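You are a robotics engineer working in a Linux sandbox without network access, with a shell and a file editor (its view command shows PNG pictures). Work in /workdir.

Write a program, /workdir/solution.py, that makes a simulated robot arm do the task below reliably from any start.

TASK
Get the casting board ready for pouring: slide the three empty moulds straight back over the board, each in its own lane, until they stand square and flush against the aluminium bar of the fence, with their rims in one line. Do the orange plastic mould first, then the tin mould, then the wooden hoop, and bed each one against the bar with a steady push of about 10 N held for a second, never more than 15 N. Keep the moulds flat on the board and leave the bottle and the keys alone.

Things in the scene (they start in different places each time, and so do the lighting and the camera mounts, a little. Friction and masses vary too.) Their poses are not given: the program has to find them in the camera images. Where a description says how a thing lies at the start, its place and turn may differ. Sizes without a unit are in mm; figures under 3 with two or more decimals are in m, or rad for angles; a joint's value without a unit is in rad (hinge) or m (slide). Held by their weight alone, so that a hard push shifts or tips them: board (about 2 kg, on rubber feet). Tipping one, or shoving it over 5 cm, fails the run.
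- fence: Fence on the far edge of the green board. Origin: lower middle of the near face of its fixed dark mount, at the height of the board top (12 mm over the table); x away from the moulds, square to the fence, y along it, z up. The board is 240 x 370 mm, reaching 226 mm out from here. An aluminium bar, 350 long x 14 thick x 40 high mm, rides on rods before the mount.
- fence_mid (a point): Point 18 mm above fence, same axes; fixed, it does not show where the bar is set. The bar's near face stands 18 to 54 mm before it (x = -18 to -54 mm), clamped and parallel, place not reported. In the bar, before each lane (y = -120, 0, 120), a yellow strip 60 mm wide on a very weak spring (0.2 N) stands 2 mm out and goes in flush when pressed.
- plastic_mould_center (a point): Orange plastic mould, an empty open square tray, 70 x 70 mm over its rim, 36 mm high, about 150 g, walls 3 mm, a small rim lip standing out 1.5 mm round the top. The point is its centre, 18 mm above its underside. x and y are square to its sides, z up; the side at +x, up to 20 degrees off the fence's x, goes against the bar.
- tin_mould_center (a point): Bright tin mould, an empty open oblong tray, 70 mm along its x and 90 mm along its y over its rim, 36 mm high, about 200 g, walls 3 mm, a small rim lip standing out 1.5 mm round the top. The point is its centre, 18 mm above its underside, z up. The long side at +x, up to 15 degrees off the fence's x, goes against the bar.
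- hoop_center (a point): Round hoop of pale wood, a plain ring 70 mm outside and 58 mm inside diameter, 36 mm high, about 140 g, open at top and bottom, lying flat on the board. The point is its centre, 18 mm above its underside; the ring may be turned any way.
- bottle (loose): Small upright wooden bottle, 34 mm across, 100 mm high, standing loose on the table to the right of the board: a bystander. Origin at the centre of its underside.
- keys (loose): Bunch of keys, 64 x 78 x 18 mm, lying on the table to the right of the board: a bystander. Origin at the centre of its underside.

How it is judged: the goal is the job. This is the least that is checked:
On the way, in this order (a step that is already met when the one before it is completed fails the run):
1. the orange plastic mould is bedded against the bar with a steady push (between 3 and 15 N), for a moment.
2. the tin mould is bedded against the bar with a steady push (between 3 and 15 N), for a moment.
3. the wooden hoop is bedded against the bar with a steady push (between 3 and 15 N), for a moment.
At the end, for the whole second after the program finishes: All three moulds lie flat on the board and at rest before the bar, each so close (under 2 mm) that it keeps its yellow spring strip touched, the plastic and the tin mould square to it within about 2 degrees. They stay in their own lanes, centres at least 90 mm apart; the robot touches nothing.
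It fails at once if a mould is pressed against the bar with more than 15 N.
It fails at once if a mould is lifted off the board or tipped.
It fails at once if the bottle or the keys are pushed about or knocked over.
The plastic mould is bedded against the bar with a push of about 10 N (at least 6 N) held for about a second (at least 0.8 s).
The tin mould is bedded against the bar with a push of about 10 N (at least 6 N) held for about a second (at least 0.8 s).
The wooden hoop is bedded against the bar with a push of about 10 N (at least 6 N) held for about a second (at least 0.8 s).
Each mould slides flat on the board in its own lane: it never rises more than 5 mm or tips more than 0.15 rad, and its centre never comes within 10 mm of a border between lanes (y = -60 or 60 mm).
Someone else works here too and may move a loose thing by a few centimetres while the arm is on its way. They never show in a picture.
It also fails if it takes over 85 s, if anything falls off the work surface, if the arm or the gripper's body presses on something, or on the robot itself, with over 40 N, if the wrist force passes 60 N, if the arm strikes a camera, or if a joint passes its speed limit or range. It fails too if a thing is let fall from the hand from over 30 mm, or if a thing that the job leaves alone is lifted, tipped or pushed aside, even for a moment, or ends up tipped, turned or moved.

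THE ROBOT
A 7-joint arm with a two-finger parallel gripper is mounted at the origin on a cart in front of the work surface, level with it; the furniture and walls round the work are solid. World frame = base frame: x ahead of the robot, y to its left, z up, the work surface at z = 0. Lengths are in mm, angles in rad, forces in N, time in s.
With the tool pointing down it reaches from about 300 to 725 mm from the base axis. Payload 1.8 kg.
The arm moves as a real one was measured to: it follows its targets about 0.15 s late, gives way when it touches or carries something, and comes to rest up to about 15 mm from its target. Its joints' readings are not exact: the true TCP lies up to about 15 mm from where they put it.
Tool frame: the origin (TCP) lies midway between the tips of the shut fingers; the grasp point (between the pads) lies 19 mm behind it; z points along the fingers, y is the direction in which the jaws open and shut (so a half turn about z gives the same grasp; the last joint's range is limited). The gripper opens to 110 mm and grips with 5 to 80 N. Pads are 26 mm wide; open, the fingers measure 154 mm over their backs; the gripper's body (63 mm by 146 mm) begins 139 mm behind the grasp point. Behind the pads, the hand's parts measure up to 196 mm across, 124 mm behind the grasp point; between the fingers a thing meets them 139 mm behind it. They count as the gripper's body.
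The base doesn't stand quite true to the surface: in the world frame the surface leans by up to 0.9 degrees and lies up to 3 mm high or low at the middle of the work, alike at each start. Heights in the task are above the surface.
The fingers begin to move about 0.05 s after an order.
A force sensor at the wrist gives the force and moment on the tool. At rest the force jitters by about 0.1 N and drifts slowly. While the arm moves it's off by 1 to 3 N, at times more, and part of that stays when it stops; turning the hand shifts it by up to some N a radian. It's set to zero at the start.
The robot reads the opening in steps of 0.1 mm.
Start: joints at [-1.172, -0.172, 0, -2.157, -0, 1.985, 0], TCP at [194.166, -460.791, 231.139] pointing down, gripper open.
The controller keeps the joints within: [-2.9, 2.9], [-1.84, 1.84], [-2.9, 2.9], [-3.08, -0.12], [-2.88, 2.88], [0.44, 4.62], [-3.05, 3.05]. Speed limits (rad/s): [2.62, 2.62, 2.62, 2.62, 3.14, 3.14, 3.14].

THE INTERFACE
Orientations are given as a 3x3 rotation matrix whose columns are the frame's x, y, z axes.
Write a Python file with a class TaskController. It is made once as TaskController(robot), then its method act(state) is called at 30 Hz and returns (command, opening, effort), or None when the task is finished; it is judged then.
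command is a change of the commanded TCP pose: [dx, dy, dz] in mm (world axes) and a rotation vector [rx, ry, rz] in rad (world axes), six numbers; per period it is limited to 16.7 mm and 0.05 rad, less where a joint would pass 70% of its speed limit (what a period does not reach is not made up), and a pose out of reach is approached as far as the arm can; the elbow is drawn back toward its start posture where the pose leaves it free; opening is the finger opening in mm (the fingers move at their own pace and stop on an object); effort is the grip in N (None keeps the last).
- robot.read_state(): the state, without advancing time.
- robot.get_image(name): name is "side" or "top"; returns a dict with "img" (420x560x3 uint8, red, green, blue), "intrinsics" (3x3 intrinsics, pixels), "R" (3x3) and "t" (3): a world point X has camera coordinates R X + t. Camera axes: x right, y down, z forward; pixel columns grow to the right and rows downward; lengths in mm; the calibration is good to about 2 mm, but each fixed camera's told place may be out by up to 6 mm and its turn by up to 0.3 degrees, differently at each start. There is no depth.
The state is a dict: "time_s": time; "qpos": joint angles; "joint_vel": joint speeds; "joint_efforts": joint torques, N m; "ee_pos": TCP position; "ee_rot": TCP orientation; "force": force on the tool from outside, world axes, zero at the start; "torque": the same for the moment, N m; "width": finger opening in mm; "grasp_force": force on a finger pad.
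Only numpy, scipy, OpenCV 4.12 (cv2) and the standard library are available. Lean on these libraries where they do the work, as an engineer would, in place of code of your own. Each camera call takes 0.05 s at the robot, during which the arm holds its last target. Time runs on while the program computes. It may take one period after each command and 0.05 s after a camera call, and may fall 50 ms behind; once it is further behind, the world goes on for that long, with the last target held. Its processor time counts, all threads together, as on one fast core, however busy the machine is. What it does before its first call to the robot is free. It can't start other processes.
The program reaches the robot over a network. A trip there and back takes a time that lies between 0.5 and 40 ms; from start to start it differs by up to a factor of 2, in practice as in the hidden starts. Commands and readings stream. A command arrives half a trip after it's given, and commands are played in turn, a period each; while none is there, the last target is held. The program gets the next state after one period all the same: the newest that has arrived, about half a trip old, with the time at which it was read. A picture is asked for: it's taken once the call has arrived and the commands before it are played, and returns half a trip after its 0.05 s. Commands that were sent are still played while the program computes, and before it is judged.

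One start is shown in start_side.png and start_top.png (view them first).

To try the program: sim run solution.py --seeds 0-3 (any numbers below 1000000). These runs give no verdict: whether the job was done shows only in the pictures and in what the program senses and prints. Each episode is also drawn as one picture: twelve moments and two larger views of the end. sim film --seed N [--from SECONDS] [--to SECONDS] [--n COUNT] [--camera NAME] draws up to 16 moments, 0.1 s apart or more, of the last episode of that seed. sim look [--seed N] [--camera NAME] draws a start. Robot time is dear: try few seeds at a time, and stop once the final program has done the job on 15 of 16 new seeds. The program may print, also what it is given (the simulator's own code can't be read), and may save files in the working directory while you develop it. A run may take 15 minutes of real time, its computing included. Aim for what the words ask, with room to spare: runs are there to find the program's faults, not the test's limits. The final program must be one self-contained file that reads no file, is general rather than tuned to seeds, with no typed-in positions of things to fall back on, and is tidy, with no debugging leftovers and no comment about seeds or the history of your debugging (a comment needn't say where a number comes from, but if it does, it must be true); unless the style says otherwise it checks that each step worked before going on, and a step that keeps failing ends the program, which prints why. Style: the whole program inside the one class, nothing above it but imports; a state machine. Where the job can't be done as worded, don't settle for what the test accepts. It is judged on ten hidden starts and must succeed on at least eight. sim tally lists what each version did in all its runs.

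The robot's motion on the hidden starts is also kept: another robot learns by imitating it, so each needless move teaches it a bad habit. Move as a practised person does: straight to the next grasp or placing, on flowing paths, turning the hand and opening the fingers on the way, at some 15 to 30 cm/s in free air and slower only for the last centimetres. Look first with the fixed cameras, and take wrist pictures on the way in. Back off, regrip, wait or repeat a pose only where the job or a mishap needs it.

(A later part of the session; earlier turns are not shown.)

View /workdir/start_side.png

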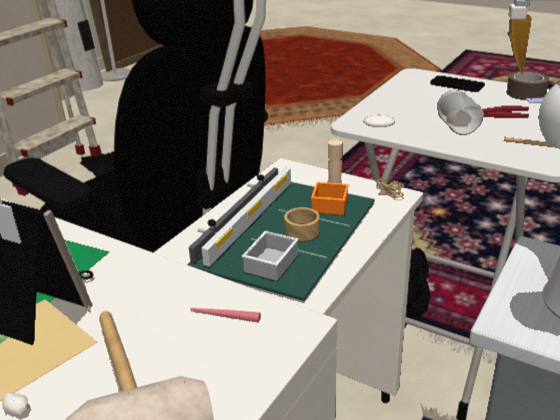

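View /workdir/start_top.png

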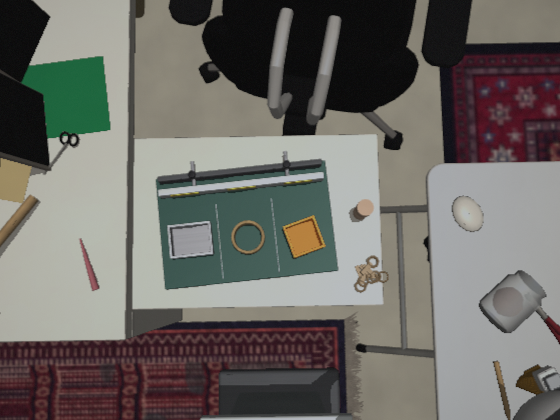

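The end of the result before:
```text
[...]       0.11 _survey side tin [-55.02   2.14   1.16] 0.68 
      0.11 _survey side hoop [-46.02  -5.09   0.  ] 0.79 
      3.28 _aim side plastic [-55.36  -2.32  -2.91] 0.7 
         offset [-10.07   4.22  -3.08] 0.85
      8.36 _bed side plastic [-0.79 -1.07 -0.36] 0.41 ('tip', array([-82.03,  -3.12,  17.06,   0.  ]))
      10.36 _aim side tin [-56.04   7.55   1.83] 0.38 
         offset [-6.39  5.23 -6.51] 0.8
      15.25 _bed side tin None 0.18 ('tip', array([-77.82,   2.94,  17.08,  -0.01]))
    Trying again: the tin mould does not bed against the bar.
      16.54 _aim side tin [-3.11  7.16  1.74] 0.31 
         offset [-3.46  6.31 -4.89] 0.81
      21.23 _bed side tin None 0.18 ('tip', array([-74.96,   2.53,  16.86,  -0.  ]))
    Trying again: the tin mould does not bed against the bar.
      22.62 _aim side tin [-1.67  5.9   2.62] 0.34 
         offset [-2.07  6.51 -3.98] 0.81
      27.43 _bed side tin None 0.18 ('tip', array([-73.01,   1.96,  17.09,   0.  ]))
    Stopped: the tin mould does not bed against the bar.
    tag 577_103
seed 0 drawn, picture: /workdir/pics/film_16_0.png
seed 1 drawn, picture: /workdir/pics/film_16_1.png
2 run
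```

```bash
cd /workdir; cat > pl.py <<'E'
import pickle,sys,numpy as np,cv2
from scipy.spatial.transform import Rotation as Ro
np.set_printoptions(precision=1,suppress=True,linewidth=220,floatmode='fixed')
d=pickle.load(open(f'logs/{sys.argv[1]}.pkl','rb'));a,b,k=float(sys.argv[2]),float(sys.argv[3]),int(sys.argv[4])
for e in [e for e in d['log'] if a<=e['t']<=b][::k]:
    print(f"{e['t']:.2f}",e['ph'],'tg',e['tg']*[1,1,1,57.3],'tip',e['tip']*[1,1,1,57.3],'f',e['f'],'b',e['b'],'trim',e['trim']*[1,1,1,57,57,57],'tilt',e['R'][:2,2]*57.3)
E
cat > pv.py <<'E'
import pickle,sys,numpy as np,cv2
L=[]
for t in sys.argv[1:]:
  d=pickle.load(open(f'logs/{t}.pkl','rb'))
  for cam,I,P,st,ph,off,n in d['pics'][2:11]:
    x=P@np.r_[d['origin']+[-80,0,30],1];x=x[:2]/x[2]
    V=cv2.resize(cv2.getRectSubPix(I[:,:,::-1].copy(),(220,180),tuple(x)),None,fx=2,fy=2,interpolation=cv2.INTER_CUBIC)
    cv2.putText(V,f"{t} {st['time_s']:.1f}{ph}",(5,20),0,.6,(255,0,255),2);L.append(V)
while len(L)%4:L.append(L[0]*0)
cv2.imwrite('z.png',np.vstack([np.hstack(L[i:i+4]) for i in range(0,len(L),4)]))
E
python3 pv.py 643_30 577_103; python3 pl.py 577_103 2.5 16 3
```

View /workdir/z.png

```text
2.51 _travel tg [-198.2   32.6  106.4  -12.6] tip [-225.0  -19.5  123.7  -16.8] f [0.4 2.8 1.1] b [0.0 0.0 0.0] trim [ 2.6  2.2 -0.9 -0.4 -0.8  0.4] tilt [ 1.5 -1.7]
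2.61 _travel tg [-187.7   57.9   98.0   -9.9] tip [-213.5    7.1  117.8  -14.2] f [0.4 1.8 2.4] b [0.0 0.0 0.0] trim [ 2.9  2.5 -1.1 -0.4 -0.7  0.3] tilt [ 1.7 -1.4]
2.71 _travel tg [-177.4   82.6   88.3   -7.2] tip [-202.6   34.7  110.8  -11.7] f [ 1.0 -1.0  1.0] b [0.0 0.0 0.0] trim [ 3.1  2.6 -1.3 -0.3 -0.6  0.3] tilt [ 1.8 -0.8]
2.81 _travel tg [-169.0  103.1   78.1   -5.1] tip [-192.2   60.1  102.7   -9.1] f [0.1 1.1 2.0] b [0.0 0.0 0.0] trim [ 3.4  2.7 -1.5 -0.3 -0.6  0.3] tilt [ 1.7 -0.6]
2.91 _travel tg [-163.4  116.4   68.2   -3.7] tip [-182.3   83.9   93.3   -6.6] f [0.4 1.4 0.0] b [0.0 0.0 0.0] trim [ 3.6  2.8 -1.8 -0.3 -0.5  0.3] tilt [ 1.6 -0.5]
3.01 _travel tg [-161.1  122.0   59.6   -3.1] tip [-174.0  104.4   82.4   -4.5] f [-0.5  3.3 -0.1] b [0.0 0.0 0.0] trim [ 4.0  2.9 -2.1 -0.2 -0.4  0.3] tilt [ 1.3 -0.4]
3.11 _travel tg [-160.8  122.7   56.1   -3.0] tip [-168.0  118.2   70.5   -3.0] f [ 1.7  1.8 -0.2] b [0.0 0.0 0.0] trim [ 4.5  3.0 -2.6 -0.2 -0.4  0.3] tilt [ 0.8 -0.3]
3.37 _slide tg [-170.0  127.5   51.4   -3.0] tip [-172.3  130.6   46.8   -2.1] f [ 0.4  1.5 -1.1] b [ 0.9  2.0 -1.3] trim [ 5.1  2.4 -2.0 -0.2 -0.4  0.1] tilt [-0.6  0.2]
3.47 _slide tg [-167.8  126.3   44.2   -3.0] tip [-170.6  130.4   47.3   -2.1] f [1.0 1.6 0.3] b [ 0.9  2.0 -1.3] trim [ 5.3  1.9 -1.0 -0.3 -0.5 -0.1] tilt [-0.6  0.3]
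3.57 _slide tg [-165.1  125.0   35.8   -3.0] tip [-169.6  130.0   47.9   -2.1] f [ 0.2  1.9 -0.7] b [ 1.1  1.5 -0.4] trim [ 5.2  1.5 -0.5 -0.3 -0.6 -0.2] tilt [-0.4  0.1]
3.67 _slide tg [-161.8  123.8   27.5   -3.0] tip [-167.9  127.8   46.5   -2.2] f [-0.0  2.2  0.1] b [ 0.9  1.8 -0.2] trim [ 5.3  1.2 -0.8 -0.3 -0.6 -0.3] tilt [-0.2 -0.2]
3.77 _slide tg [-156.4  122.7   20.5   -3.0] tip [-165.2  125.1   41.2   -2.3] f [0.9 2.5 0.2] b [ 0.8  1.9 -0.3] trim [ 5.4  1.0 -1.8 -0.3 -0.6 -0.5] tilt [-0.0 -0.4]
3.87 _slide tg [-148.0  122.0   17.5   -3.0] tip [-162.1  122.5   32.1   -2.5] f [ 0.2  1.9 -0.7] b [ 0.8  1.9 -0.1] trim [ 5.6  1.1 -2.9 -0.2 -0.6 -0.5] tilt [ 0.0 -0.4]
3.97 _slide tg [-139.1  121.5   17.0   -3.0] tip [-158.2  120.2   22.0   -2.6] f [-0.6  1.8 -2.9] b [ 0.8  1.9 -0.0] trim [ 6.0  1.4 -3.5 -0.1 -0.6 -0.6] tilt [ 0.1 -0.3]
4.07 _slide tg [-130.1  120.8   17.0   -2.4] tip [-151.2  119.4   15.9   -2.7] f [ 0.4  2.3 -0.8] b [ 0.4  1.9 -0.1] trim [ 6.7  1.8 -3.4 -0.1 -0.6 -0.7] tilt [ 0.1 -0.1]
4.17 _slide tg [-121.2  120.1   17.0   -1.8] tip [-140.0  120.2   15.0   -2.7] f [ 0.2  1.8 -0.5] b [ 0.3  1.9 -0.5] trim [ 7.3  2.1 -3.1 -0.1 -0.6 -0.7] tilt [0.3 0.1]
4.27 _slide tg [-112.3  119.5   17.0   -1.2] tip [-127.7  121.5   15.9   -2.6] f [ 0.9  1.0 -0.1] b [ 0.2  1.9 -0.5] trim [ 7.4  2.1 -2.9 -0.2 -0.5 -0.7] tilt [0.8 0.4]
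4.37 _slide tg [-103.4  118.9   17.0   -0.6] tip [-116.6  122.4   16.3   -2.5] f [0.8 1.1 1.7] b [ 0.1  1.8 -0.8] trim [ 7.0  1.8 -2.8 -0.3 -0.3 -0.6] tilt [1.1 0.6]
4.47 _slide tg [-95.2 118.5  17.0  -0.1] tip [-106.3  123.0   16.3   -2.5] f [-0.5  1.9  0.6] b [-0.2  1.7 -0.8] trim [ 6.4  1.3 -2.7 -0.4 -0.1 -0.4] tilt [1.4 0.7]
4.57 _slide tg [-92.3 118.4  17.0   0.0] tip [-97.5 122.8  16.3  -2.3] f [0.2 1.6 1.0] b [-0.2  1.7 -0.5] trim [ 5.7  0.6 -2.5 -0.5  0.1 -0.1] tilt [1.5 0.7]
4.67 _slide tg [-90.7 118.4  17.0   0.0] tip [-90.2 122.2  16.2  -1.8] f [0.4 1.0 0.3] b [-0.2  1.6  0.6] trim [ 5.0 -0.1 -2.4 -0.6  0.4  0.2] tilt [1.3 0.7]
4.77 _slide tg [-89.1 118.4  17.0   0.0] tip [-86.6 121.7  15.3  -1.5] f [0.1 1.6 0.9] b [0.1 1.2 1.0] trim [ 3.8 -0.9 -2.1 -0.8  0.6  0.6] tilt [0.9 0.6]
4.87 _slide tg [-87.5 118.4  17.0   0.0] tip [-85.8 121.2  14.4  -1.1] f [-0.0  1.8  0.6] b [0.2 1.6 1.0] trim [ 2.6 -1.6 -1.5 -0.9  0.8  0.9] tilt [0.6 0.4]
4.97 _slide tg [-85.9 118.4  17.0   0.0] tip [-85.6 120.7  14.3  -0.7] f [-0.2  1.2 -0.3] b [-0.0  1.7  1.0] trim [ 1.7 -2.2 -0.8 -1.0  0.9  1.1] tilt [0.3 0.2]
5.07 _slide tg [-84.3 118.4  17.0   0.0] tip [-84.9 119.8  14.7  -0.3] f [-0.4  1.8 -0.3] b [-0.0  1.7  0.9] trim [ 1.0 -2.6 -0.2 -1.0  1.0  1.2] tilt [0.3 0.0]
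5.17 _slide tg [-82.7 118.4  17.0   0.0] tip [-83.9 118.7  15.4  -0.0] f [-0.2  2.0 -0.1] b [-0.1  1.7  0.6] trim [ 0.6 -2.8  0.2 -0.9  1.0  1.2] tilt [ 0.2 -0.2]
5.27 _slide tg [-81.1 118.4  17.0   0.0] tip [-82.8 117.6  16.1   0.2] f [ 0.0  2.3 -0.8] b [-0.2  1.8  0.3] trim [ 0.2 -2.7  0.5 -0.9  1.1  1.2] tilt [ 0.2 -0.3]
5.37 _slide tg [-79.5 118.4  17.0   0.0] tip [-82.3 116.8  16.4   0.3] f [-0.9  2.4  0.0] b [-0.2  1.8 -0.1] trim [ 0.1 -2.4  0.7 -0.8  1.1  1.1] tilt [ 0.1 -0.5]
5.47 _slide tg [-77.9 118.4  17.0   0.0] tip [-82.2 116.7  16.4   0.4] f [-2.1  2.8  0.2] b [-0.2  2.0 -0.2] trim [ 0.3 -2.0  0.8 -0.6  1.1  1.0] tilt [ 0.0 -0.6]
5.57 _slide tg [-76.3 118.4  17.0   0.0] tip [-82.2 116.6  16.4   0.4] f [-2.5  3.2  0.8] b [-0.3  2.3 -0.1] trim [ 0.9 -1.5  1.0 -0.5  1.1  0.9] tilt [-0.1 -0.8]
5.67 _slide tg [-74.7 118.4  17.0   0.0] tip [-82.1 116.5  16.5   0.4] f [-4.1  2.9  0.7] b [-0.9  2.5 -0.1] trim [ 1.9 -1.0  1.1 -0.3  1.0  0.8] tilt [-0.3 -0.8]
5.77 _bed tg [-72.5 118.4  17.0   0.0] tip [-82.0 116.6  16.5   0.3] f [-5.2  3.2  1.0] b [-1.6  2.7 -0.0] trim [ 2.8 -0.8  1.3 -0.2  1.0  0.8] tilt [-0.5 -0.7]
5.87 _bed tg [-71.0 118.5  17.0   0.0] tip [-82.0 116.8  16.6   0.2] f [-5.8  3.1  1.5] b [-1.6  2.7 -0.0] trim [ 2.8 -0.8  1.4 -0.2  1.0  0.8] tilt [-0.8 -0.6]
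5.97 _bed tg [-69.7 118.5  17.0   0.0] tip [-81.9 116.8  16.6   0.1] f [-7.2  3.2  1.6] b [-1.6  2.7 -0.0] trim [ 2.8 -0.8  1.5 -0.2  1.0  0.8] tilt [-1.0 -0.6]
6.07 _bed tg [-68.6 118.6  17.0   0.0] tip [-82.0 116.8  16.7   0.1] f [-7.2  2.9  1.9] b [-1.6  2.7 -0.0] trim [ 2.8 -0.8  1.5 -0.2  1.0  0.8] tilt [-1.2 -0.7]
6.17 _bed tg [-67.6 118.6  17.0   0.0] tip [-82.0 116.8  16.7   0.1] f [-7.9  2.9  1.8] b [-1.6  2.7 -0.0] trim [ 2.8 -0.8  1.6 -0.2  1.0  0.8] tilt [-1.3 -0.7]
6.27 _bed tg [-66.7 118.7  17.0   0.0] tip [-82.0 116.8  16.7   0.1] f [-8.5  3.2  2.1] b [-1.6  2.7 -0.0] trim [ 2.8 -0.8  1.7 -0.2  1.0  0.8] tilt [-1.5 -0.8]
6.37 _bed tg [-65.9 118.7  17.0   0.0] tip [-82.0 116.8  16.8   0.1] f [-9.0  3.0  1.8] b [-1.6  2.7 -0.0] trim [ 2.8 -0.8  1.7 -0.2  1.0  0.8] tilt [-1.6 -0.8]
6.47 _bed tg [-65.3 118.8  17.0   0.0] tip [-82.0 116.8  16.8   0.1] f [-9.1  3.2  2.1] b [-1.6  2.7 -0.0] trim [ 2.8 -0.8  1.8 -0.2  1.0  0.8] tilt [-1.7 -0.8]
6.57 _bed tg [-64.7 118.8  17.0   0.0] tip [-82.0 116.8  16.8   0.1] f [-9.2  3.3  2.3] b [-1.6  2.7 -0.0] trim [ 2.8 -0.8  1.8 -0.2  1.0  0.8] tilt [-1.8 -0.8]
6.67 _bed tg [-64.1 118.9  17.0   0.0] tip [-82.0 116.8  16.9   0.1] f [-9.6  3.0  2.7] b [-1.6  2.7 -0.0] trim [ 2.8 -0.8  1.8 -0.2  1.0  0.8] tilt [-1.9 -0.9]
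6.77 _bed tg [-63.6 118.9  17.0   0.0] tip [-82.0 116.8  16.9   0.1] f [-9.7  2.9  2.6] b [-1.6  2.7 -0.0] trim [ 2.8 -0.8  1.9 -0.2  1.0  0.8] tilt [-2.0 -0.9]
6.87 _bed tg [-63.1 118.9  17.0   0.0] tip [-82.0 116.8  16.9   0.1] f [-9.7  3.2  2.4] b [-1.6  2.7 -0.0] trim [ 2.8 -0.8  1.9 -0.2  1.0  0.8] tilt [-2.0 -0.9]
6.97 _bed tg [-62.7 119.0  17.0   0.0] tip [-82.0 116.8  16.9   0.1] f [-9.9  3.1  2.8] b [-1.6  2.7 -0.0] trim [ 2.8 -0.8  1.9 -0.2  1.0  0.8] tilt [-2.1 -0.9]
7.07 _bed tg [-62.3 119.0  17.0   0.0] tip [-82.0 116.8  16.9   0.1] f [-10.0   3.0   2.6] b [-1.6  2.7 -0.0] trim [ 2.8 -0.8  1.9 -0.2  1.0  0.8] tilt [-2.1 -0.9]
7.17 _bed tg [-62.0 119.0  17.0   0.0] tip [-82.0 116.8  17.0   0.1] f [-10.3   3.0   2.6] b [-1.6  2.7 -0.0] trim [ 2.8 -0.8  1.9 -0.2  1.0  0.8] tilt [-2.2 -0.9]
7.27 _bed tg [-61.7 119.0  17.0   0.0] tip [-82.0 116.8  17.0   0.1] f [-10.4   2.7   2.8] b [-1.6  2.7 -0.0] trim [ 2.8 -0.8  2.0 -0.2  1.0  0.8] tilt [-2.2 -0.9]
7.37 _bed tg [-61.4 119.1  17.0   0.0] tip [-82.0 116.9  17.0   0.1] f [-10.8   2.9   2.9] b [-1.6  2.7 -0.0] trim [ 2.8 -0.8  2.0 -0.2  1.0  0.8] tilt [-2.3 -0.9]
7.47 _bed tg [-61.2 119.1  17.0   0.0] tip [-82.0 116.9  17.0   0.1] f [-10.7   2.8   3.1] b [-1.6  2.7 -0.0] trim [ 2.8 -0.8  2.0 -0.2  1.0  0.8] tilt [-2.3 -1.0]
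7.57 _bed tg [-61.0 119.1  17.0   0.0] tip [-82.0 116.8  17.0   0.1] f [-11.1   2.9   2.9] b [-1.6  2.7 -0.0] trim [ 2.8 -0.8  2.0 -0.2  1.0  0.8] tilt [-2.4 -1.0]
7.67 _bed tg [-60.9 119.1  17.0   0.0] tip [-82.0 116.8  17.0   0.1] f [-10.9   2.7   2.9] b [-1.6  2.7 -0.0] trim [ 2.8 -0.8  2.0 -0.2  1.0  0.8] tilt [-2.4 -1.0]
7.77 _bed tg [-60.7 119.1  17.0   0.0] tip [-82.0 116.9  17.0   0.1] f [-11.0   2.8   3.1] b [-1.6  2.7 -0.0] trim [ 2.8 -0.8  1.9 -0.2  1.0  0.8] tilt [-2.4 -1.0]
7.87 _bed tg [-60.6 119.1  17.0   0.0] tip [-82.0 116.8  17.0   0.1] f [-11.0   2.8   3.1] b [-1.6  2.7 -0.0] trim [ 2.8 -0.8  1.9 -0.2  1.0  0.8] tilt [-2.4 -1.0]
7.97 _bed tg [-60.4 119.2  17.0   0.0] tip [-82.0 116.9  17.0   0.1] f [-10.9   2.7   3.1] b [-1.6  2.7 -0.0] trim [ 2.8 -0.8  1.9 -0.2  1.0  0.8] tilt [-2.5 -1.0]
8.07 _bed tg [-60.3 119.2  17.0   0.0] tip [-82.0 116.8  17.0   0.1] f [-11.0   3.0   3.1] b [-1.6  2.7 -0.0] trim [ 2.8 -0.8  1.9 -0.2  1.0  0.8] tilt [-2.5 -1.0]
8.17 _bed tg [-60.2 119.2  17.0   0.0] tip [-82.0 116.9  17.0   0.1] f [-11.1   2.8   3.1] b [-1.6  2.7 -0.0] trim [ 2.8 -0.8  1.9 -0.2  1.0  0.8] tilt [-2.5 -1.0]
8.27 _bed tg [-60.1 119.2  17.0   0.0] tip [-82.1 116.9  17.0   0.1] f [-11.2   2.7   3.0] b [-1.6  2.7 -0.0] trim [ 2.8 -0.8  1.9 -0.2  1.0  0.8] tilt [-2.5 -1.0]
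8.43 _bed tg [-63.5 119.2  17.0   0.0] tip [-82.0 116.9  17.1   0.1] f [-11.3   2.6   3.2] b [-1.6  2.7 -0.0] trim [ 7.8 -0.2  1.9  0.1  0.4  0.8] tilt [-2.5 -1.0]
8.53 _bed tg [-69.5 119.2  17.0   0.0] tip [-82.0 116.9  17.1   0.1] f [-11.6   2.8   3.4] b [-1.6  2.7 -0.0] trim [12.1  0.2  1.9  0.3 -0.1  0.7] tilt [-2.5 -1.0]
8.62 _bed tg [-75.5 119.2  17.0   0.0] tip [-82.0 116.9  17.0   0.1] f [-11.2   2.1   3.9] b [-1.6  2.7 -0.0] trim [15.0  0.7  1.9  0.4 -0.6  0.7] tilt [-2.5 -1.0]
8.72 _bed tg [-81.5 119.2  17.0   0.0] tip [-82.2 117.0  16.9   0.1] f [-10.3   1.9   4.3] b [-1.6  2.7 -0.0] trim [15.0  1.1  1.9  0.6 -1.1  0.7] tilt [-2.5 -1.0]
8.82 _bed tg [-85.8 119.2  17.0   0.0] tip [-82.5 117.0  16.6   0.1] f [-7.2  1.0  4.8] b [-1.6  2.7 -0.0] trim [15.0  1.6  1.9  0.9 -1.6  0.7] tilt [-2.5 -1.0]
8.93 _travel tg [-87.6 119.2  17.1   0.0] tip [-82.5 117.3  15.5   0.2] f [-5.4  1.2  2.6] b [-1.6  2.7 -0.0] trim [15.0  2.0  2.1  1.0 -2.0  0.7] tilt [-1.9 -0.9]
9.03 _travel tg [-94.5 118.4  21.1   0.0] tip [-82.3 117.8  14.3   0.3] f [-3.7  0.5  1.6] b [-1.6  2.7 -0.0] trim [14.5  2.3  2.5  1.2 -2.3  0.6] tilt [-1.1 -0.5]
9.12 _travel tg [-102.4  112.4   32.4    0.0] tip [-82.3 118.2  14.2   0.3] f [-1.0  1.4 -0.6] b [-1.6  2.7 -0.0] trim [14.0  2.4  2.8  1.2 -2.3  0.6] tilt [-0.2 -0.2]
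9.22 _travel tg [-109.8   97.4   46.8    0.1] tip [-82.5 118.5  17.1   0.4] f [ 2.1  2.5 -1.0] b [-1.6  2.7 -0.0] trim [13.4  2.4  3.1  1.2 -2.3  0.6] tilt [0.6 0.0]
9.32 _travel tg [-117.3   73.7   60.0    0.2] tip [-83.6 114.5  26.8   0.3] f [ 0.3  3.5 -1.0] b [-1.6  2.7 -0.0] trim [12.7  2.2  3.4  1.2 -2.3  0.6] tilt [1.4 0.2]
9.43 _travel tg [-124.2   47.1   69.2    0.3] tip [-84.1 101.2  42.2   0.2] f [ 1.0  5.2 -0.2] b [-1.6  2.7 -0.0] trim [11.8  2.0  3.7  1.2 -2.2  0.5] tilt [2.5 0.4]
9.53 _travel tg [-130.6   19.4   75.1    0.5] tip [-89.4  75.2  58.2   0.1] f [-0.2  3.4 -0.1] b [-1.6  2.7 -0.0] trim [10.7  1.7  3.9  1.2 -2.1  0.5] tilt [2.9 0.4]
9.62 _travel tg [-136.9   -8.7   78.4    0.6] tip [-98.2  42.2  70.9   0.0] f [0.2 0.4 2.4] b [-1.6  2.7 -0.0] trim [ 9.7  1.6  3.9  1.2 -2.0  0.6] tilt [2.9 0.3]
9.72 _travel tg [-142.9  -37.0   79.3    0.8] tip [-108.3   10.3   78.3   -0.0] f [ 1.4 -0.1  0.3] b [-1.6  2.7 -0.0] trim [ 8.8  1.7  3.9  1.1 -1.9  0.6] tilt [2.8 0.2]
9.82 _travel tg [-148.9  -65.3   77.7    0.9] tip [-118.2  -18.1   81.1    0.0] f [2.0 2.0 2.1] b [-1.6  2.7 -0.0] trim [ 8.0  1.8  3.8  1.1 -1.8  0.6] tilt [2.6 0.3]
9.93 _travel tg [-154.1  -90.4   73.6    1.0] tip [-127.0  -44.7   80.9    0.1] f [ 0.1  2.1 -0.3] b [-1.6  2.7 -0.0] trim [ 7.4  1.9  3.7  1.1 -1.7  0.6] tilt [2.4 0.5]
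10.03 _travel tg [-157.7 -108.0   67.7    1.1] tip [-135.8  -71.3   78.6    0.2] f [1.4 1.1 0.2] b [-1.6  2.7 -0.0] trim [ 6.8  2.0  3.6  1.1 -1.6  0.6] tilt [2.1 0.7]
10.12 _travel tg [-159.6 -117.5   60.8    1.1] tip [-144.6  -95.5   74.6    0.2] f [ 1.7 -0.0  1.4] b [-1.6  2.7 -0.0] trim [ 6.2  2.0  3.5  1.0 -1.5  0.7] tilt [1.6 0.9]
10.22 _travel tg [-160.0 -119.2   56.5    1.2] tip [-153.0 -112.0   69.9    0.3] f [ 1.1 -0.5  1.1] b [-1.6  2.7 -0.0] trim [ 5.7  2.1  3.3  1.0 -1.5  0.7] tilt [1.0 1.1]
10.39 _slide tg [-156.4 -118.6   51.0    1.2] tip [-156.8 -117.7   59.3    0.7] f [ 0.6  1.3 -0.2] b [0.7 0.8 0.1] trim [ 5.6  2.1  2.2  0.7 -1.4  0.8] tilt [0.5 1.1]
10.49 _slide tg [-157.3 -118.8   43.4    1.2] tip [-157.0 -116.3   56.8    0.9] f [ 1.2  1.5 -0.1] b [0.7 0.8 0.1] trim [ 5.7  1.8  1.3  0.6 -1.3  0.9] tilt [0.4 1.1]
10.59 _slide tg [-158.1 -119.0   34.5    1.2] tip [-156.3 -115.2   54.5    1.2] f [1.6 1.8 0.7] b [0.8 1.5 0.1] trim [ 5.7  1.3  0.6  0.4 -1.2  0.9] tilt [0.4 1.0]
10.69 _slide tg [-157.5 -119.1   25.5    1.2] tip [-156.9 -114.8   48.3    1.3] f [0.6 0.8 0.9] b [0.8 1.4 0.1] trim [ 5.6  0.7 -0.3  0.3 -1.1  0.9] tilt [0.4 0.8]
10.79 _slide tg [-152.1 -119.1   18.8    1.2] tip [-158.6 -115.1   38.3    1.3] f [0.1 3.2 0.2] b [0.8 1.3 0.2] trim [ 5.6  0.0 -1.3  0.1 -1.1  0.9] tilt [0.3 0.7]
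10.89 _slide tg [-143.3 -118.9   17.1    1.2] tip [-158.7 -116.3   27.5    1.3] f [-0.2  2.1 -0.8] b [0.7 1.5 0.2] trim [ 5.9 -0.5 -2.0  0.1 -1.0  0.8] tilt [0.2 0.4]
10.99 _slide tg [-134.3 -118.7   17.0    1.1] tip [-155.2 -117.5   18.9    1.4] f [ 0.1  1.0 -0.5] b [0.5 1.8 0.2] trim [ 6.5 -0.8 -2.3  0.0 -1.0  0.8] tilt [0.4 0.1]
11.09 _slide tg [-125.3 -118.4   17.0    0.8] tip [-147.5 -118.5   15.6    1.6] f [-1.1  1.0 -0.3] b [0.4 1.8 0.2] trim [ 7.4 -1.0 -2.2  0.0 -0.9  0.8] tilt [ 0.6 -0.2]
11.19 _slide tg [-116.3 -118.2   17.0    0.6] tip [-135.2 -119.7   16.7    1.8] f [-0.2  2.3  0.8] b [0.1 1.8 0.0] trim [ 8.1 -0.9 -2.0  0.1 -0.8  0.7] tilt [ 1.0 -0.4]
11.29 _slide tg [-107.3 -117.9   17.0    0.4] tip [-122.6 -120.6   18.1    1.8] f [-0.7  2.6  0.6] b [-0.0  2.1 -0.2] trim [ 8.1 -0.6 -2.1  0.2 -0.6  0.5] tilt [ 1.5 -0.5]
11.39 _slide tg [ -98.4 -117.7   17.0    0.1] tip [-111.6 -120.9   17.9    1.7] f [-0.4  1.2 -0.4] b [-0.3  2.1 -0.1] trim [ 7.7 -0.2 -2.3  0.3 -0.3  0.3] tilt [ 1.8 -0.5]
11.49 _slide tg [ -92.4 -117.6   17.0    0.0] tip [-101.5 -120.9   17.3    1.6] f [-0.7  1.4  0.0] b [-0.3  2.0 -0.1] trim [ 7.1  0.3 -2.4  0.3  0.0  0.1] tilt [ 1.9 -0.5]
11.59 _slide tg [ -90.6 -117.6   17.0    0.0] tip [ -92.9 -120.6   16.6    1.5] f [-1.6  2.0  0.6] b [-0.4  2.0 -0.1] trim [ 6.4  0.8 -2.4  0.4  0.3 -0.1] tilt [ 1.8 -0.4]
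11.69 _slide tg [ -89.0 -117.6   17.0    0.0] tip [ -86.9 -120.3   15.8    1.4] f [-0.6  1.7  0.0] b [-0.4  2.0  0.0] trim [ 5.5  1.4 -2.2  0.5  0.6 -0.4] tilt [ 1.4 -0.3]
11.79 _slide tg [ -87.4 -117.6   17.0    0.0] tip [ -84.7 -120.1   14.5    1.3] f [-0.1  1.8  0.4] b [-0.6  1.7  0.3] trim [ 4.1  2.0 -1.7  0.6  0.9 -0.7] tilt [ 0.9 -0.3]
11.89 _slide tg [ -85.8 -117.6   17.0    0.0] tip [ -84.6 -119.8   13.9    1.1] f [-0.4  1.7  0.7] b [-0.6  1.4  0.4] trim [ 2.9  2.6 -0.9  0.6  1.1 -1.0] tilt [ 0.5 -0.2]
11.99 _slide tg [ -84.2 -117.6   17.0    0.0] tip [ -84.2 -119.4   14.3    0.8] f [ 0.3  0.8 -0.4] b [-0.6  1.5  0.6] trim [ 2.1  3.0 -0.2  0.7  1.1 -1.2] tilt [ 0.3 -0.1]
12.09 _slide tg [ -82.6 -117.6   17.0    0.0] tip [ -83.6 -118.7   15.1    0.6] f [ 0.4  1.5 -0.8] b [-0.5  1.4  0.6] trim [ 1.6  3.3  0.3  0.7  1.2 -1.4] tilt [ 0.2 -0.1]
12.19 _slide tg [ -81.0 -117.6   17.0    0.0] tip [ -83.0 -118.1   15.9    0.3] f [-0.4  2.0 -0.1] b [-0.1  1.5  0.4] trim [ 1.3  3.5  0.6  0.7  1.2 -1.5] tilt [ 0.1 -0.0]
12.29 _slide tg [ -79.4 -117.6   17.0    0.0] tip [ -82.0 -117.7   16.7    0.2] f [-0.0  1.6 -0.0] b [ 0.1  1.5 -0.1] trim [ 1.1  3.5  0.8  0.7  1.2 -1.6] tilt [ 0.0 -0.0]
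12.39 _slide tg [ -77.8 -117.6   17.0    0.0] tip [ -80.9 -117.5   17.1    0.0] f [ 0.1  1.3 -0.4] b [ 0.1  1.6 -0.1] trim [ 1.1  3.5  0.8  0.7  1.2 -1.6] tilt [0.0 0.0]
12.49 _slide tg [ -76.2 -117.6   17.0    0.0] tip [ -79.5 -117.4   17.2   -0.0] f [-0.6  1.8  0.3] b [ 0.1  1.5 -0.3] trim [ 1.2  3.5  0.7  0.7  1.2 -1.6] tilt [-0.0  0.0]
12.59 _slide tg [ -74.6 -117.6   17.0    0.0] tip [ -78.2 -117.3   17.1   -0.1] f [-0.5  2.4  0.7] b [-0.0  1.6 -0.3] trim [ 1.4  3.4  0.7  0.7  1.2 -1.6] tilt [-0.1  0.0]
12.69 _slide tg [ -73.0 -117.6   17.0    0.0] tip [ -78.0 -117.3   17.1   -0.1] f [-2.0  2.2  1.3] b [-0.2  1.7 -0.0] trim [ 1.8  3.3  0.7  0.7  1.2 -1.5] tilt [-0.3  0.1]
12.79 _slide tg [ -71.4 -117.6   17.0    0.0] tip [ -78.0 -117.2   17.1   -0.1] f [-3.0  1.7  1.4] b [-0.3  1.8  0.2] trim [ 2.5  3.2  0.6  0.7  1.1 -1.5] tilt [-0.4  0.1]
12.89 _slide tg [ -69.8 -117.6   17.0    0.0] tip [ -77.9 -117.2   17.2   -0.2] f [-3.5  1.5  1.5] b [-0.6  1.8  0.3] trim [ 3.7  3.1  0.6  0.6  0.9 -1.5] tilt [-0.6  0.1]
12.99 _bed tg [ -67.7 -117.7   17.0    0.0] tip [ -77.8 -117.2   17.2   -0.2] f [-4.6  1.2  2.3] b [-0.6  1.8  0.7] trim [ 4.1  3.1  0.5  0.6  0.9 -1.4] tilt [-0.8  0.1]
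13.09 _bed tg [ -66.3 -117.7   17.0    0.0] tip [ -77.8 -117.2   17.2   -0.2] f [-5.5  1.7  2.3] b [-0.6  1.8  0.7] trim [ 4.1  3.1  0.5  0.6  0.9 -1.4] tilt [-1.0  0.2]
13.19 _bed tg [ -65.2 -117.7   17.0    0.0] tip [ -77.8 -117.2   17.2   -0.2] f [-6.5  1.2  2.8] b [-0.6  1.8  0.7] trim [ 4.1  3.1  0.5  0.6  0.9 -1.4] tilt [-1.2  0.2]
13.29 _bed tg [ -64.1 -117.8   17.0    0.0] tip [ -77.8 -117.1   17.2   -0.2] f [-6.8  1.3  3.2] b [-0.6  1.8  0.7] trim [ 4.1  3.1  0.4  0.6  0.9 -1.4] tilt [-1.4  0.2]
13.39 _bed tg [ -63.2 -117.8   17.0    0.0] tip [ -77.8 -117.1   17.2   -0.2] f [-7.4  1.2  3.5] b [-0.6  1.8  0.7] trim [ 4.1  3.1  0.4  0.6  0.9 -1.4] tilt [-1.5  0.2]
13.49 _bed tg [ -62.4 -117.9   17.0    0.0] tip [ -77.8 -117.1   17.2   -0.2] f [-7.8  1.0  3.6] b [-0.6  1.8  0.7] trim [ 4.1  3.1  0.3  0.6  0.9 -1.4] tilt [-1.7  0.2]
13.59 _bed tg [ -61.7 -118.0   17.0    0.0] tip [ -77.8 -117.1   17.2   -0.2] f [-8.0  0.8  3.9] b [-0.6  1.8  0.7] trim [ 4.1  3.1  0.2  0.6  0.9 -1.4] tilt [-1.8  0.3]
13.69 _bed tg [ -61.0 -118.1   17.0    0.0] tip [ -77.8 -117.1   17.2   -0.3] f [-8.3  0.9  4.0] b [-0.6  1.8  0.7] trim [ 4.1  3.1  0.2  0.6  0.9 -1.4] tilt [-1.9  0.3]
13.79 _bed tg [ -60.5 -118.2   17.0    0.0] tip [ -77.8 -117.1   17.2   -0.3] f [-8.4  1.1  3.9] b [-0.6  1.8  0.7] trim [ 4.1  3.1  0.1  0.6  0.9 -1.4] tilt [-2.0  0.3]
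13.89 _bed tg [ -60.0 -118.2   17.0    0.0] tip [ -77.8 -117.1   17.2   -0.3] f [-8.8  0.9  4.1] b [-0.6  1.8  0.7] trim [ 4.1  3.1  0.1  0.6  0.9 -1.4] tilt [-2.0  0.3]
13.99 _bed tg [ -59.6 -118.3   17.0    0.0] tip [ -77.8 -117.1   17.2   -0.3] f [-8.9  1.0  4.2] b [-0.6  1.8  0.7] trim [ 4.1  3.1  0.0  0.6  0.9 -1.4] tilt [-2.1  0.3]
14.09 _bed tg [ -59.2 -118.4   17.0    0.0] tip [ -77.8 -117.1   17.2   -0.3] f [-9.4  1.0  4.7] b [-0.6  1.8  0.7] trim [ 4.1  3.1  0.0  0.6  0.9 -1.4] tilt [-2.2  0.4]
14.19 _bed tg [ -58.9 -118.5   17.0    0.0] tip [ -77.8 -117.1   17.2   -0.3] f [-9.4  0.9  4.8] b [-0.6  1.8  0.7] trim [ 4.1  3.1 -0.0  0.6  0.9 -1.4] tilt [-2.2  0.4]
14.29 _bed tg [ -58.7 -118.5   17.0    0.0] tip [ -77.8 -117.1   17.2   -0.3] f [-9.6  1.3  4.9] b [-0.6  1.8  0.7] trim [ 4.1  3.1 -0.1  0.6  0.9 -1.4] tilt [-2.3  0.4]
14.39 _bed tg [ -58.4 -118.6   17.0    0.0] tip [ -77.8 -117.1   17.2   -0.3] f [-9.8  1.0  4.7] b [-0.6  1.8  0.7] trim [ 4.1  3.1 -0.1  0.6  0.9 -1.4] tilt [-2.3  0.4]
14.49 _bed tg [ -58.3 -118.7   17.0    0.0] tip [ -77.8 -117.1   17.1   -0.3] f [-9.9  1.1  5.0] b [-0.6  1.8  0.7] trim [ 4.1  3.1 -0.2  0.6  0.9 -1.4] tilt [-2.4  0.4]
14.59 _bed tg [ -58.1 -118.7   17.0    0.0] tip [ -77.8 -117.1   17.1   -0.3] f [-10.0   1.1   4.8] b [-0.6  1.8  0.7] trim [ 4.1  3.1 -0.2  0.6  0.9 -1.4] tilt [-2.4  0.4]
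14.69 _bed tg [ -58.0 -118.8   17.0    0.0] tip [ -77.8 -117.1   17.1   -0.3] f [-10.1   0.9   4.8] b [-0.6  1.8  0.7] trim [ 4.1  3.1 -0.2  0.6  0.9 -1.4] tilt [-2.4  0.4]
14.79 _bed tg [ -57.9 -118.9   17.0    0.0] tip [ -77.8 -117.1   17.1   -0.3] f [-10.1   0.9   5.0] b [-0.6  1.8  0.7] trim [ 4.1  3.1 -0.3  0.6  0.9 -1.4] tilt [-2.4  0.5]
14.89 _bed tg [ -57.8 -119.0   17.0    0.0] tip [ -77.8 -117.1   17.1   -0.3] f [-10.1   1.0   4.9] b [-0.6  1.8  0.7] trim [ 4.1  3.1 -0.3  0.6  0.9 -1.4] tilt [-2.4  0.5]
14.99 _bed tg [ -57.7 -119.0   17.0    0.0] tip [ -77.8 -117.1   17.1   -0.3] f [-10.3   1.2   5.2] b [-0.6  1.8  0.7] trim [ 4.1  3.1 -0.3  0.6  0.9 -1.4] tilt [-2.5  0.5]
15.09 _bed tg [ -57.6 -119.1   17.0    0.0] tip [ -77.8 -117.0   17.1   -0.3] f [-10.3   0.9   5.3] b [-0.6  1.8  0.7] trim [ 4.1  3.1 -0.3  0.6  0.9 -1.4] tilt [-2.5  0.5]
15.19 _bed tg [ -58.0 -119.2   17.0    0.0] tip [ -77.8 -117.1   17.1   -0.4] f [-10.4   1.2   5.0] b [-0.6  1.8  0.7] trim [ 5.8  2.9 -0.3  0.6  0.7 -1.4] tilt [-2.5  0.5]
15.35 _bed tg [ -63.0 -119.2   17.0    0.0] tip [ -77.8 -117.0   17.1   -0.4] f [-10.4   1.1   5.2] b [-0.6  1.8  0.7] trim [10.1  2.5 -0.4  0.5  0.2 -1.3] tilt [-2.5  0.5]
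15.45 _bed tg [ -69.0 -119.2   17.0    0.0] tip [ -77.8 -117.1   17.1   -0.4] f [-10.7   0.8   5.2] b [-0.6  1.8  0.7] trim [14.0  2.1 -0.4  0.4 -0.3 -1.3] tilt [-2.5  0.5]
15.55 _bed tg [ -75.0 -119.2   17.0    0.0] tip [ -77.8 -117.1   17.1   -0.4] f [-10.6   1.1   5.2] b [-0.6  1.8  0.7] trim [15.0  1.6 -0.4  0.3 -0.8 -1.2] tilt [-2.5  0.5]
15.65 _bed tg [ -80.7 -119.2   17.0    0.0] tip [ -78.3 -117.0   16.7   -0.4] f [-6.4  1.1  3.2] b [-0.6  1.8  0.7] trim [15.0  1.2 -0.4  0.2 -1.3 -1.1] tilt [-2.5  0.5]
15.75 _travel tg [ -82.5 -119.2   17.0    0.0] tip [ -78.5 -117.0   15.0   -0.4] f [-4.6  2.3  2.0] b [-0.6  1.8  0.7] trim [15.0  0.8 -0.1  0.1 -1.8 -1.0] tilt [-2.3  0.5]
15.85 _travel tg [ -87.6 -119.2   18.9    0.0] tip [ -78.5 -117.0   12.3   -0.4] f [-3.6  1.7  2.1] b [-0.6  1.8  0.7] trim [14.7  0.4  0.6 -0.0 -2.2 -1.0] tilt [-1.6  0.5]
15.95 _travel tg [ -95.3 -119.1   29.1    0.0] tip [ -78.3 -117.0   11.2   -0.4] f [-1.6  1.7  0.6] b [-0.6  1.8  0.7] trim [14.3  0.1  1.3 -0.1 -2.3 -0.9] tilt [-0.8  0.4]
```

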